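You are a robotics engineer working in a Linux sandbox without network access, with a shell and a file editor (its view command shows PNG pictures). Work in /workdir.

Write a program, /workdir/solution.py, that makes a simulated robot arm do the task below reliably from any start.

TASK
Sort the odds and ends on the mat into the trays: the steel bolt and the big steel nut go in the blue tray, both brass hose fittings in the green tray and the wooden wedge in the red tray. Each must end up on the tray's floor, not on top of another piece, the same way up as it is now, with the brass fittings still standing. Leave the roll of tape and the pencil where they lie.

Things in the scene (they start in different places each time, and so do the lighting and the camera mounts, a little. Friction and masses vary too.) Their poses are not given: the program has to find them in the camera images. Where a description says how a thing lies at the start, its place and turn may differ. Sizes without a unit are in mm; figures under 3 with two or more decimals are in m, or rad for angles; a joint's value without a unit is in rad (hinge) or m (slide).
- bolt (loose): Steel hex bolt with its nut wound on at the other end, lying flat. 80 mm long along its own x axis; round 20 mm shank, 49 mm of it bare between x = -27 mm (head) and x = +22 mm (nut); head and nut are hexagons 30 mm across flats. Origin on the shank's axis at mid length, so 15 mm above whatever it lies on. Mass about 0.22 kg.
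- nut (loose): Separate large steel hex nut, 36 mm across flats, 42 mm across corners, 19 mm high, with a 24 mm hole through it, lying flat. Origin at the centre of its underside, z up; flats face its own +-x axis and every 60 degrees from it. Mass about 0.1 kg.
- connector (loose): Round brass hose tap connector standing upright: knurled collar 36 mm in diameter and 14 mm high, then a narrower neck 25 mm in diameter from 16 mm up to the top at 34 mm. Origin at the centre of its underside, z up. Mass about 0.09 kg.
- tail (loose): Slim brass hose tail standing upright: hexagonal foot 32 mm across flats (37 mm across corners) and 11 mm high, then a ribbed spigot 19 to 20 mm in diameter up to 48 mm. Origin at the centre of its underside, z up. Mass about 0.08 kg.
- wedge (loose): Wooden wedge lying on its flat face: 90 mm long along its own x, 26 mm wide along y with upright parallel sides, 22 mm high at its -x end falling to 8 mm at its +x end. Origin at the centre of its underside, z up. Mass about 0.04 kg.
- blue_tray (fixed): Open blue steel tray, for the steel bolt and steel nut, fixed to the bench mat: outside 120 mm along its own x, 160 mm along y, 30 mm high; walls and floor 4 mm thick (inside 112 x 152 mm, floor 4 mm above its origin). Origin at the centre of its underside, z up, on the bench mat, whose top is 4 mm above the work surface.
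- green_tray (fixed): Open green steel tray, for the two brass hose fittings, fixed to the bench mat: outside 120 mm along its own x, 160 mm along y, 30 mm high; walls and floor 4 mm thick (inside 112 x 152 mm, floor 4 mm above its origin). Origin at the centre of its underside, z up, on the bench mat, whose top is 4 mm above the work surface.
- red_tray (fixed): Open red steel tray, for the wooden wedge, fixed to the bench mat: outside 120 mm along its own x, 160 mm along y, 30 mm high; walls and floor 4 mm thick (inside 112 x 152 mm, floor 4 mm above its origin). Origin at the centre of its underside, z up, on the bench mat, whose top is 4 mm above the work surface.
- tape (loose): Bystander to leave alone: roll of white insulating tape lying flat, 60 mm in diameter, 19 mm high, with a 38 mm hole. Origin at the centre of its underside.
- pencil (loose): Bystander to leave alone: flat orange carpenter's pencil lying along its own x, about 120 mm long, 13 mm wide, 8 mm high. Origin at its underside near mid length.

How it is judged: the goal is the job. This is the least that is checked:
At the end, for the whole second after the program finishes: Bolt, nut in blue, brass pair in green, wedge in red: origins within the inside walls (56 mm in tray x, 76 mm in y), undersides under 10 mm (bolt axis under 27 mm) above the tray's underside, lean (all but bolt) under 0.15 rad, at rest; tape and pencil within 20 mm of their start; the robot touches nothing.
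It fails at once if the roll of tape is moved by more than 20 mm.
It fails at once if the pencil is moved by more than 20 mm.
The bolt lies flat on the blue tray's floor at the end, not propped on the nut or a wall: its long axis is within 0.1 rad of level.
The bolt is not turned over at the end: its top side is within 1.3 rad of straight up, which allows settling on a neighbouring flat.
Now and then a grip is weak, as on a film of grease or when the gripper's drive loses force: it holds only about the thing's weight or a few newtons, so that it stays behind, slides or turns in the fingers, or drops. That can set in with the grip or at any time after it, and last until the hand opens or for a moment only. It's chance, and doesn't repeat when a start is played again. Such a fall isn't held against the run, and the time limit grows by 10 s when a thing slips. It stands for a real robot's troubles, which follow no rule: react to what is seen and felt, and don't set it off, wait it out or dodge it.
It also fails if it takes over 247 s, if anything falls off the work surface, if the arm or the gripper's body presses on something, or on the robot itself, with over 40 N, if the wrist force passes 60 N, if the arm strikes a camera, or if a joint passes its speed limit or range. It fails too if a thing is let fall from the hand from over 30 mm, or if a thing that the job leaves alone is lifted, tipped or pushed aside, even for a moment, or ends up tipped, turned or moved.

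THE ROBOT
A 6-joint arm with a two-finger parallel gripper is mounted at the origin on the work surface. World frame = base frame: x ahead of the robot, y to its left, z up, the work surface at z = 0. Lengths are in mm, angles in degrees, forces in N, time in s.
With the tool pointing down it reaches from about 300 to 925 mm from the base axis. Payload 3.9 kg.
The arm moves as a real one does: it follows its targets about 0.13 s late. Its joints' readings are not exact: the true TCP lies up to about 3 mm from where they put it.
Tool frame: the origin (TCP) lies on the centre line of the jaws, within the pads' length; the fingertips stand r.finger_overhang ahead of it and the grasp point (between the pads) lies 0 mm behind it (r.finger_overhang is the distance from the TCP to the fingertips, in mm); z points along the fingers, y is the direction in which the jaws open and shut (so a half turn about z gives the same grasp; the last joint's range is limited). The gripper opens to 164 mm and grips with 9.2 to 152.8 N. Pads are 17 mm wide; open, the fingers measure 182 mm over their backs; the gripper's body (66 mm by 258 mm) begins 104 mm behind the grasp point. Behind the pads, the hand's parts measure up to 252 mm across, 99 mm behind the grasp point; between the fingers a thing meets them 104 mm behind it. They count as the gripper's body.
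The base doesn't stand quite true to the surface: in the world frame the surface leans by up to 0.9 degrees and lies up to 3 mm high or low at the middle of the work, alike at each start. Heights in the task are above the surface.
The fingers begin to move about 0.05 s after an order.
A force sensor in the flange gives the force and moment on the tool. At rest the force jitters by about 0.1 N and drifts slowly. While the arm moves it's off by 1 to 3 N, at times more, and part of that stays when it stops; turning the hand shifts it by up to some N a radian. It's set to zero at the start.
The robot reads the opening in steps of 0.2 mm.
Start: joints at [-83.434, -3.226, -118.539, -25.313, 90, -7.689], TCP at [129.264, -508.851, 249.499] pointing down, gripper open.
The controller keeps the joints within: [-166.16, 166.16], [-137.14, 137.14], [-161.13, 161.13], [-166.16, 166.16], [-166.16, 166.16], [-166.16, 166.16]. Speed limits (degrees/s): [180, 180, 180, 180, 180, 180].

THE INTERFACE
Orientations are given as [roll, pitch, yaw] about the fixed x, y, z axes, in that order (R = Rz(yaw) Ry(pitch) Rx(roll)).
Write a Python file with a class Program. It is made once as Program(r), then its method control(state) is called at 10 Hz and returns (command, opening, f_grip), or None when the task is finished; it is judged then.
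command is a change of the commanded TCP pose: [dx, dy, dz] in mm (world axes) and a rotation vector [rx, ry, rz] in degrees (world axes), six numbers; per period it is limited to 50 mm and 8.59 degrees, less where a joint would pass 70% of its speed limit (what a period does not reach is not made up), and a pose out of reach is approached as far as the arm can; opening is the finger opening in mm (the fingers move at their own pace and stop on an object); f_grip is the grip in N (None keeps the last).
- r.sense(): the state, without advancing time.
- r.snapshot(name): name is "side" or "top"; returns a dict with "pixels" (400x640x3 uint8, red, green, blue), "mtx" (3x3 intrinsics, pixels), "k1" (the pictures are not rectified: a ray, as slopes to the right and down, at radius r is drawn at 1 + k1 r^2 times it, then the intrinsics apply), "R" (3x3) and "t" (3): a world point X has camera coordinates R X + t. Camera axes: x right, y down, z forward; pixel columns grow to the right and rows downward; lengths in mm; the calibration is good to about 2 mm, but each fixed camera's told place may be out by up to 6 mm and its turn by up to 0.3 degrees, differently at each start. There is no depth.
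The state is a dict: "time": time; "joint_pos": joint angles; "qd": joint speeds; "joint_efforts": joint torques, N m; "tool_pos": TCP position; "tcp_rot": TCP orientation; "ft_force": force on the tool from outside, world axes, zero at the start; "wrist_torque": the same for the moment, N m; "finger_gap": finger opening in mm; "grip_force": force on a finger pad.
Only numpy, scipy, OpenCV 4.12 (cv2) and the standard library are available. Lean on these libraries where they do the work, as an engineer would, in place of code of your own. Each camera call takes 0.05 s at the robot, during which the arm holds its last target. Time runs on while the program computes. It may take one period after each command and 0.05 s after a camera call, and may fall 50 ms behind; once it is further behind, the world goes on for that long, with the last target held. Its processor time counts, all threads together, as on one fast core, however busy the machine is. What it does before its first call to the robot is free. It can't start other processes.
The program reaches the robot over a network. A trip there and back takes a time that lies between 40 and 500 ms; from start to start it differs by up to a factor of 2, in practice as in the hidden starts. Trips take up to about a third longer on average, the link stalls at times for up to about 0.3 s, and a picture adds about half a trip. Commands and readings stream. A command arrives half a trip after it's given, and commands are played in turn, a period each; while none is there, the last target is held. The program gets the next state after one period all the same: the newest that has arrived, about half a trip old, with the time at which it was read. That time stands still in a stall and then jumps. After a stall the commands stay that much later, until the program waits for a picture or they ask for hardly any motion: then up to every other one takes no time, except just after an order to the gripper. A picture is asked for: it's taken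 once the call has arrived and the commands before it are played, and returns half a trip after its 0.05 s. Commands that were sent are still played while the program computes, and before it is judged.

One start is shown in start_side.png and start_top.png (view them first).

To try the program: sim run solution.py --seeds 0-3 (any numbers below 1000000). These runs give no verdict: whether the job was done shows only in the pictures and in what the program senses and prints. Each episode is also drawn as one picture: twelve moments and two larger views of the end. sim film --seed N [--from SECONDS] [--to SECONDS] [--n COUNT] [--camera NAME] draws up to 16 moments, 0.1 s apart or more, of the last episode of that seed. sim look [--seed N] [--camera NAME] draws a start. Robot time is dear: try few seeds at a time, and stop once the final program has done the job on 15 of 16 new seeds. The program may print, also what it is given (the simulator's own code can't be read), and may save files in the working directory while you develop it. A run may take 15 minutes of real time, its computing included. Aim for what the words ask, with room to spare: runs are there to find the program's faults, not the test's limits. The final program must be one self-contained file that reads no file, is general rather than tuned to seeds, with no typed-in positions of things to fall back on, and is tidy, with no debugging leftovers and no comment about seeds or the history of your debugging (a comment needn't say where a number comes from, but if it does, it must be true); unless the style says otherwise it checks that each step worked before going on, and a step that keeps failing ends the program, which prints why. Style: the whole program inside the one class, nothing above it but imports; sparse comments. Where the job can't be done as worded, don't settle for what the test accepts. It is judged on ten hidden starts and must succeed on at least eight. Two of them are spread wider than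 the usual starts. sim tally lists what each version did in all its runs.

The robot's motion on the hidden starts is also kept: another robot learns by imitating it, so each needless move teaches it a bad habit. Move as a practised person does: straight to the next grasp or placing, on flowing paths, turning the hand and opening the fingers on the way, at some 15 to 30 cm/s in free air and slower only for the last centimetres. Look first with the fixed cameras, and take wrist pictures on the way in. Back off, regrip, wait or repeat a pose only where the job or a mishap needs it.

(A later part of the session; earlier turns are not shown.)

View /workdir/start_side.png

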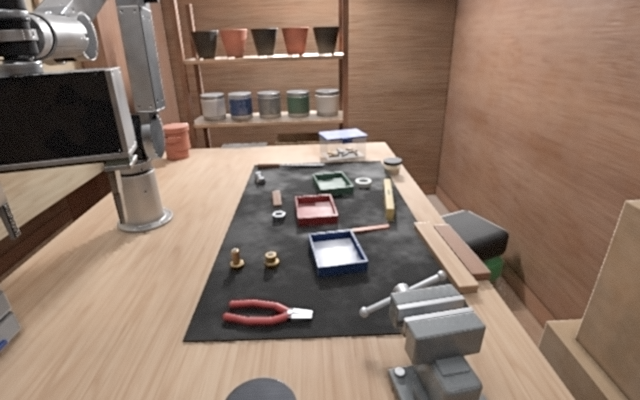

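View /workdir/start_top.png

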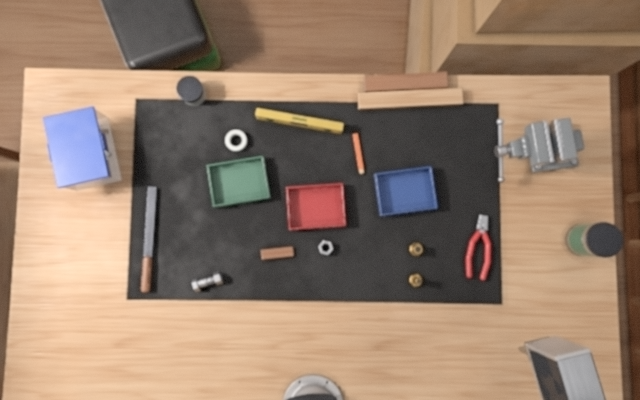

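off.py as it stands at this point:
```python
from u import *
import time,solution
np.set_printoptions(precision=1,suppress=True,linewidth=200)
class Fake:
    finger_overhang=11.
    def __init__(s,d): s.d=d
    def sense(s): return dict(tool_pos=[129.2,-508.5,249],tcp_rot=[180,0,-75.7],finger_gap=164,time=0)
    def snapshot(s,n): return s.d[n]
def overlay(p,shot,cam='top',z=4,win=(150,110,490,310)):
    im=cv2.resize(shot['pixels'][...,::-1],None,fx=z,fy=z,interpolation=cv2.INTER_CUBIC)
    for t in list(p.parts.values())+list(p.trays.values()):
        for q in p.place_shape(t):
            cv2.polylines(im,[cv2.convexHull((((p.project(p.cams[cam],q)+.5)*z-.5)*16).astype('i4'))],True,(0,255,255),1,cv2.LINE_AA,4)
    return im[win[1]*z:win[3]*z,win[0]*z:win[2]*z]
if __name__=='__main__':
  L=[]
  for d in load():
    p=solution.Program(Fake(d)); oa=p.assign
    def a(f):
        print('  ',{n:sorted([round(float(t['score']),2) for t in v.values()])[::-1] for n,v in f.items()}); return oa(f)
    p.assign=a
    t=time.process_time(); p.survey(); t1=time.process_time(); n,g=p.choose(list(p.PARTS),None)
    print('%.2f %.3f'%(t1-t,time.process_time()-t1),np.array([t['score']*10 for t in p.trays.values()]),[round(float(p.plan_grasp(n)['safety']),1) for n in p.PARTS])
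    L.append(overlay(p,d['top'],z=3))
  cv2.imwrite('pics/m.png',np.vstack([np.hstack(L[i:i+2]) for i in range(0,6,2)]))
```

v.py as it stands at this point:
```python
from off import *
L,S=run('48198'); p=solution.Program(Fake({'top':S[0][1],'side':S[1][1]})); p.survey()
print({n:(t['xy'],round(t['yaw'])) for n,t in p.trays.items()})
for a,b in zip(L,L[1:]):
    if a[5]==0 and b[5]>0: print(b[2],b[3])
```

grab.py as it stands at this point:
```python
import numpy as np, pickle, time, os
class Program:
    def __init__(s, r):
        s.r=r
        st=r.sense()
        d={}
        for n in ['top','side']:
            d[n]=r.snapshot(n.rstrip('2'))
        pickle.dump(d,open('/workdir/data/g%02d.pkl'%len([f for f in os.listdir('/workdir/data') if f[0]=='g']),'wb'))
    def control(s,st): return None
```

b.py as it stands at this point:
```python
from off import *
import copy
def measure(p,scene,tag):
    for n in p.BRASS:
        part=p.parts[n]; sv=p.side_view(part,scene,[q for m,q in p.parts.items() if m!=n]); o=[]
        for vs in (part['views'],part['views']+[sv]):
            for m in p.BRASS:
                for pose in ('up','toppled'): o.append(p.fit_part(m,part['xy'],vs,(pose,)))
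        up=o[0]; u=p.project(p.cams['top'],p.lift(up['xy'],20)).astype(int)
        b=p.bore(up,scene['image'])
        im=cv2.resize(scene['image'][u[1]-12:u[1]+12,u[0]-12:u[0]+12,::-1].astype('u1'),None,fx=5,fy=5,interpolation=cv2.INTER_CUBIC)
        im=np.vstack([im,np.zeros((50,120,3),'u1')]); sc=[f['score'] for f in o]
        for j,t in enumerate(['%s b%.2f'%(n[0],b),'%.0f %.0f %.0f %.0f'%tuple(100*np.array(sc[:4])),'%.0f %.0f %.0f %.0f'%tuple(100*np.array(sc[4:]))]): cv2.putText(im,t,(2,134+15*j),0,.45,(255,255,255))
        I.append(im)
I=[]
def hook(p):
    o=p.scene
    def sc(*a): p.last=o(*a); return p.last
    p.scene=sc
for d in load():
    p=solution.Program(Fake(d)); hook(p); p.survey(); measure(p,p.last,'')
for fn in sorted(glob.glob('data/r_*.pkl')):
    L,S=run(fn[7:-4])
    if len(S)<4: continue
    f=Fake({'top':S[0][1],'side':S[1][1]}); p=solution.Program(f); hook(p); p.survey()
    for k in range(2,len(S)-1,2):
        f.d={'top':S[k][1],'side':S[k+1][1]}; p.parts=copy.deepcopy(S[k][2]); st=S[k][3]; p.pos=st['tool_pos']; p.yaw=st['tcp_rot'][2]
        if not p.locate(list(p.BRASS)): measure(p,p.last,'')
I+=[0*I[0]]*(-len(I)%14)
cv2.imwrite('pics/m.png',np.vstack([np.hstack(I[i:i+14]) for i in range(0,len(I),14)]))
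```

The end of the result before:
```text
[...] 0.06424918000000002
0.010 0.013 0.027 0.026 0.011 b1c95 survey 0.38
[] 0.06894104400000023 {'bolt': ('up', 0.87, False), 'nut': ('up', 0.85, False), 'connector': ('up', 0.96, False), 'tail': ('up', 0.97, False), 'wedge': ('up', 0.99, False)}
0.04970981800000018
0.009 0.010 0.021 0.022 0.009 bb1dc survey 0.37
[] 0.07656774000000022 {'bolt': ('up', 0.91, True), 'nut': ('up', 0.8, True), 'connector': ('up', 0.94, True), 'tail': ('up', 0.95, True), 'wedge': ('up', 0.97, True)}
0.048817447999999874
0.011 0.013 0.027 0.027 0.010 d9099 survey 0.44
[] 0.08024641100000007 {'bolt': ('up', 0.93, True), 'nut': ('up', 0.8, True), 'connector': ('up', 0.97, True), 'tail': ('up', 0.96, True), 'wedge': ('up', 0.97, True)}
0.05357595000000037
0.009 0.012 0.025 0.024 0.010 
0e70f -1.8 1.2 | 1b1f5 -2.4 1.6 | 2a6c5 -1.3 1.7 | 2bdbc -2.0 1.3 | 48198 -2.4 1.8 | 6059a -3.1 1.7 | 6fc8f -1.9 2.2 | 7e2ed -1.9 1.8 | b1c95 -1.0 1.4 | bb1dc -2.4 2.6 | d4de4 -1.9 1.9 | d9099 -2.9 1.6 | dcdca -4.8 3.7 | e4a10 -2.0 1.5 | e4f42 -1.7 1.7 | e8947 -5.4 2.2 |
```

```bash
cd /workdir; python3 - <<'E'
s=open('grab.py').read()
s=s.replace("'/workdir/data/g%02d.pkl'%len([f for f in os.listdir('/workdir/data') if f[0]=='g'])","'/workdir/data/gx%s.pkl'%os.urandom(3).hex()")
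open('grab.py','w').write(s)
E
sim run grab.py --seeds 100-131 | tail -1
cat > v.py <<'E'
from off import *
I=[];M=[]
for i,d in enumerate(load()):
    p=solution.Program(Fake(d)); oa=p.assign; F={}
    def a(f): F.update(f); return oa(f)
    p.assign=a
    try: p.survey()
    except Exception as e: print(i,repr(e)); continue
    o=[]
    for n in ('bolt','nut','wedge','tail'):
        c=sorted(F[n].values(),key=lambda t:-t['score']); k=2 if n=='tail' else 1
        o.append('%s %.2f/%.2f'%(n,c[k-1]['score'],c[k]['score'] if len(c)>k else 0))
        if len(c)>k and c[k-1]['score']-c[k]['score']<.22:
            for t in c[:2]:
                u=p.project(p.cams['top'],p.lift(t['xy'],10)).astype(int); im=cv2.resize(d['top']['pixels'][u[1]-30:u[1]+30,u[0]-30:u[0]+30,::-1],None,fx=3,fy=3,interpolation=cv2.INTER_CUBIC); cv2.putText(im,'%d %s %.2f'%(i,n,t['score']),(2,14),0,.5,(0,255,255)); I.append(im)
    M.append(p.mat[[0,2]].ravel())
    xs=np.array([t['xy'] for t in p.parts.values()])
    print(i,*o,'tray %.2f'%min(t['score'] for t in p.trays.values()),'safety',[round(float(p.plan_grasp(n)['safety'])) for n in p.PARTS],'rmin %.0f xmin %.0f'%(np.hypot(*xs.T).min(),xs[:,0].min()),'bore %.2f %.2f'%tuple(p.bore(p.parts[n],d['top']['pixels'].astype('f4')) for n in p.BRASS))
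M=np.array(M);print(M.mean(0),M.std(0),np.abs(M-M.mean(0)).max(0))
I+=[0*I[0]]*(-len(I)%8)
cv2.imwrite('pics/m.png',np.vstack([np.hstack(I[i:i+8]) for i in range(0,len(I),8)]))
E
python3 v.py
```

View /workdir/pics/m.png

```text
32 run
0 bolt 0.86/0.27 nut 0.85/0.26 wedge 0.99/0.73 tail 0.94/0.34 tray 0.90 safety [12, 12, 12, 12, 12] rmin 448 xmin 362 bore 0.33 0.06
1 bolt 0.79/0.27 nut 0.82/0.26 wedge 0.99/0.69 tail 0.94/0.34 tray 0.92 safety [12, 12, 12, 12, 12] rmin 429 xmin 373 bore 0.38 0.07
2 bolt 0.85/0.28 nut 0.84/0.27 wedge 0.99/0.75 tail 0.93/0.36 tray 0.92 safety [12, 12, 12, 12, 12] rmin 428 xmin 333 bore 0.35 0.01
3 bolt 0.82/0.29 nut 0.85/0.28 wedge 0.98/0.73 tail 0.90/0.37 tray 0.91 safety [12, 12, 12, 12, 12] rmin 445 xmin 342 bore 0.43 0.15
4 bolt 0.79/0.28 nut 0.87/0.29 wedge 0.99/0.71 tail 0.94/0.37 tray 0.93 safety [12, 12, 12, 12, 12] rmin 434 xmin 344 bore 0.32 0.07
5 bolt 0.74/0.27 nut 0.85/0.52 wedge 0.99/0.74 tail 0.91/0.35 tray 0.91 safety [12, 12, 12, 12, 12] rmin 442 xmin 368 bore 0.40 0.16
6 bolt 0.76/0.28 nut 0.87/0.53 wedge 0.98/0.67 tail 0.90/0.30 tray 0.92 safety [12, 12, 12, 12, 12] rmin 459 xmin 350 bore 0.40 0.15
7 bolt 0.81/0.75 nut 0.83/0.37 wedge 0.99/0.77 tail 0.92/0.33 tray 0.94 safety [12, 12, 12, 12, 12] rmin 453 xmin 338 bore 0.29 0.12
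8 bolt 0.91/0.28 nut 0.79/0.26 wedge 0.98/0.73 tail 0.93/0.34 tray 0.91 safety [12, 12, 12, 12, 12] rmin 435 xmin 319 bore 0.33 0.05
9 bolt 0.78/0.27 nut 0.86/0.24 wedge 0.99/0.74 tail 0.91/0.32 tray 0.92 safety [12, 12, 12, 12, 12] rmin 439 xmin 330 bore 0.37 0.02
10 bolt 0.84/0.28 nut 0.86/0.26 wedge 0.99/0.72 tail 0.94/0.35 tray 0.93 safety [12, 12, 12, 12, 12] rmin 497 xmin 456 bore 0.31 0.12
11 bolt 0.79/0.27 nut 0.88/0.25 wedge 0.99/0.70 tail 0.94/0.34 tray 0.94 safety [12, 12, 12, 12, 12] rmin 435 xmin 363 bore 0.38 0.17
12 bolt 0.87/0.29 nut 0.86/0.27 wedge 0.98/0.71 tail 0.94/0.36 tray 0.91 safety [12, 12, 12, 12, 12] rmin 485 xmin 384 bore 0.31 0.11
13 bolt 0.83/0.28 nut 0.84/0.26 wedge 0.99/0.68 tail 0.90/0.34 tray 0.89 safety [12, 12, 12, 12, 12] rmin 430 xmin 335 bore 0.38 0.06
14 bolt 0.79/0.28 nut 0.88/0.27 wedge 0.98/0.75 tail 0.95/0.35 tray 0.94 safety [12, 12, 12, 12, 12] rmin 476 xmin 381 bore 0.37 0.00
15 bolt 0.69/0.28 nut 0.87/0.27 wedge 0.99/0.71 tail 0.92/0.35 tray 0.93 safety [12, 12, 12, 12, 12] rmin 510 xmin 401 bore 0.34 0.03
16 bolt 0.86/0.31 nut 0.85/0.29 wedge 0.99/0.69 tail 0.93/0.35 tray 0.92 safety [12, 12, 12, 12, 12] rmin 451 xmin 377 bore 0.37 0.01
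17 bolt 0.71/0.28 nut 0.82/0.26 wedge 0.98/0.74 tail 0.91/0.36 tray 0.94 safety [12, 12, 12, 12, 12] rmin 427 xmin 347 bore 0.33 0.12
18 bolt 0.81/0.28 nut 0.87/0.26 wedge 0.99/0.72 tail 0.96/0.35 tray 0.95 safety [12, 12, 12, 12, 12] rmin 443 xmin 349 bore 0.32 0.08
19 bolt 0.78/0.28 nut 0.81/0.38 wedge 0.99/0.73 tail 0.91/0.32 tray 0.92 safety [12, 12, 12, 12, 12] rmin 455 xmin 369 bore 0.38 0.12
20 bolt 0.77/0.50 nut 0.87/0.52 wedge 0.99/0.74 tail 0.91/0.35 tray 0.92 safety [12, 12, 12, 12, 12] rmin 434 xmin 339 bore 0.36 0.10
21 bolt 0.85/0.28 nut 0.81/0.52 wedge 0.99/0.71 tail 0.94/0.37 tray 0.93 safety [12, 12, 12, 12, 12] rmin 429 xmin 374 bore 0.35 0.12
22 bolt 0.73/0.28 nut 0.86/0.29 wedge 0.99/0.69 tail 0.95/0.34 tray 0.94 safety [12, 12, 12, 12, 12] rmin 473 xmin 415 bore 0.22 0.46
23 bolt 0.71/0.27 nut 0.85/0.25 wedge 0.99/0.70 tail 0.93/0.34 tray 0.90 safety [12, 12, 12, 12, 12] rmin 443 xmin 353 bore 0.34 0.00
24 bolt 0.70/0.53 nut 0.83/0.47 wedge 0.98/0.73 tail 0.93/0.35 tray 0.91 safety [12, 12, 12, 12, 12] rmin 436 xmin 384 bore 0.37 0.11
25 bolt 0.81/0.28 nut 0.85/0.25 wedge 0.99/0.70 tail 0.92/0.36 tray 0.89 safety [12, 12, 12, 12, 12] rmin 438 xmin 349 bore 0.41 0.12
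26 bolt 0.86/0.28 nut 0.81/0.26 wedge 0.99/0.73 tail 0.94/0.36 tray 0.94 safety [12, 12, 12, 12, 12] rmin 441 xmin 376 bore 0.37 0.12
27 bolt 0.83/0.27 nut 0.81/0.25 wedge 0.99/0.74 tail 0.92/0.35 tray 0.93 safety [12, 12, 12, 12, 12] rmin 458 xmin 424 bore 0.37 0.04
28 bolt 0.82/0.27 nut 0.87/0.25 wedge 0.99/0.72 tail 0.92/0.33 tray 0.93 safety [12, 12, 12, 12, 12] rmin 457 xmin 394 bore 0.34 0.00
29 bolt 0.74/0.25 nut 0.85/0.50 wedge 0.99/0.70 tail 0.92/0.34 tray 0.92 safety [12, 12, 12, 12, 12] rmin 433 xmin 372 bore 0.37 0.12
30 bolt 0.83/0.28 nut 0.82/0.58 wedge 0.99/0.71 tail 0.91/0.40 tray 0.92 safety [12, 12, 12, 12, 12] rmin 427 xmin 397 bore 0.25 0.00
31 bolt 0.82/0.29 nut 0.83/0.53 wedge 0.98/0.71 tail 0.92/0.34 tray 0.92 safety [12, 12, 12, 12, 12] rmin 485 xmin 400 bore 0.40 0.18
32 bolt 0.86/0.28 nut 0.87/0.27 wedge 0.99/0.69 tail 0.93/0.31 tray 0.95 safety [12, 12, 12, 12, 12] rmin 481 xmin 387 bore 0.36 0.02
33 bolt 0.82/0.63 nut 0.83/0.39 wedge 0.99/0.74 tail 0.94/0.31 tray 0.89 safety [12, 12, 12, 12, 12] rmin 443 xmin 352 bore 0.31 0.12
34 bolt 0.82/0.36 nut 0.85/0.26 wedge 0.99/0.71 tail 0.93/0.33 tray 0.92 safety [12, 12, 12, 12, 12] rmin 441 xmin 383 bore 0.40 0.24
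35 bolt 0.83/0.29 nut 0.84/0.48 wedge 0.99/0.71 tail 0.94/0.34 tray 0.93 safety [12, 12, 12, 12, 12] rmin 460 xmin 347 bore 0.35 0.14
36 bolt 0.80/0.69 nut 0.87/0.57 wedge 0.99/0.79 tail 0.93/0.33 tray 0.89 safety [12, 12, 12, 12, 12] rmin 437 xmin 338 bore 0.38 0.00
37 bolt 0.79/0.28 nut 0.87/0.53 wedge 0.99/0.73 tail 0.94/0.35 tray 0.91 safety [12, 12, 12, 12, 12] rmin 439 xmin 401 bore 0.31 0.07
38 bolt 0.74/0.27 nut 0.86/0.25 wedge 0.98/0.70 tail 0.91/0.32 tray 0.91 safety [12, 12, 12, 12, 12] rmin 443 xmin 344 bore 0.36 0.00
39 bolt 0.79/0.67 nut 0.87/0.52 wedge 0.99/0.73 tail 0.94/0.34 tray 0.92 safety [12, 12, 12, 12, 12] rmin 465 xmin 348 bore 0.25 0.11
40 bolt 0.78/0.28 nut 0.85/0.25 wedge 0.98/0.72 tail 0.95/0.31 tray 0.91 safety [12, 12, 12, 12, 12] rmin 464 xmin 361 bore 0.27 0.02
41 bolt 0.78/0.27 nut 0.87/0.29 wedge 0.99/0.71 tail 0.93/0.34 tray 0.93 safety [12, 12, 12, 12, 12] rmin 432 xmin 335 bore 0.30 0.14
42 bolt 0.90/0.38 nut 0.85/0.27 wedge 0.99/0.72 tail 0.93/0.34 tray 0.90 safety [12, 12, 12, 12, 12] rmin 454 xmin 358 bore 0.31 0.08
43 bolt 0.71/0.27 nut 0.88/0.58 wedge 0.97/0.70 tail 0.91/0.36 tray 0.91 safety [12, 12, 12, 12, 12] rmin 452 xmin 349 bore 0.38 0.11
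[ 292.6 -523.7  858.3  519.5] [0.8 1.2 2.1 5.4] [ 1.5  2.4  6.5 33.5]
```

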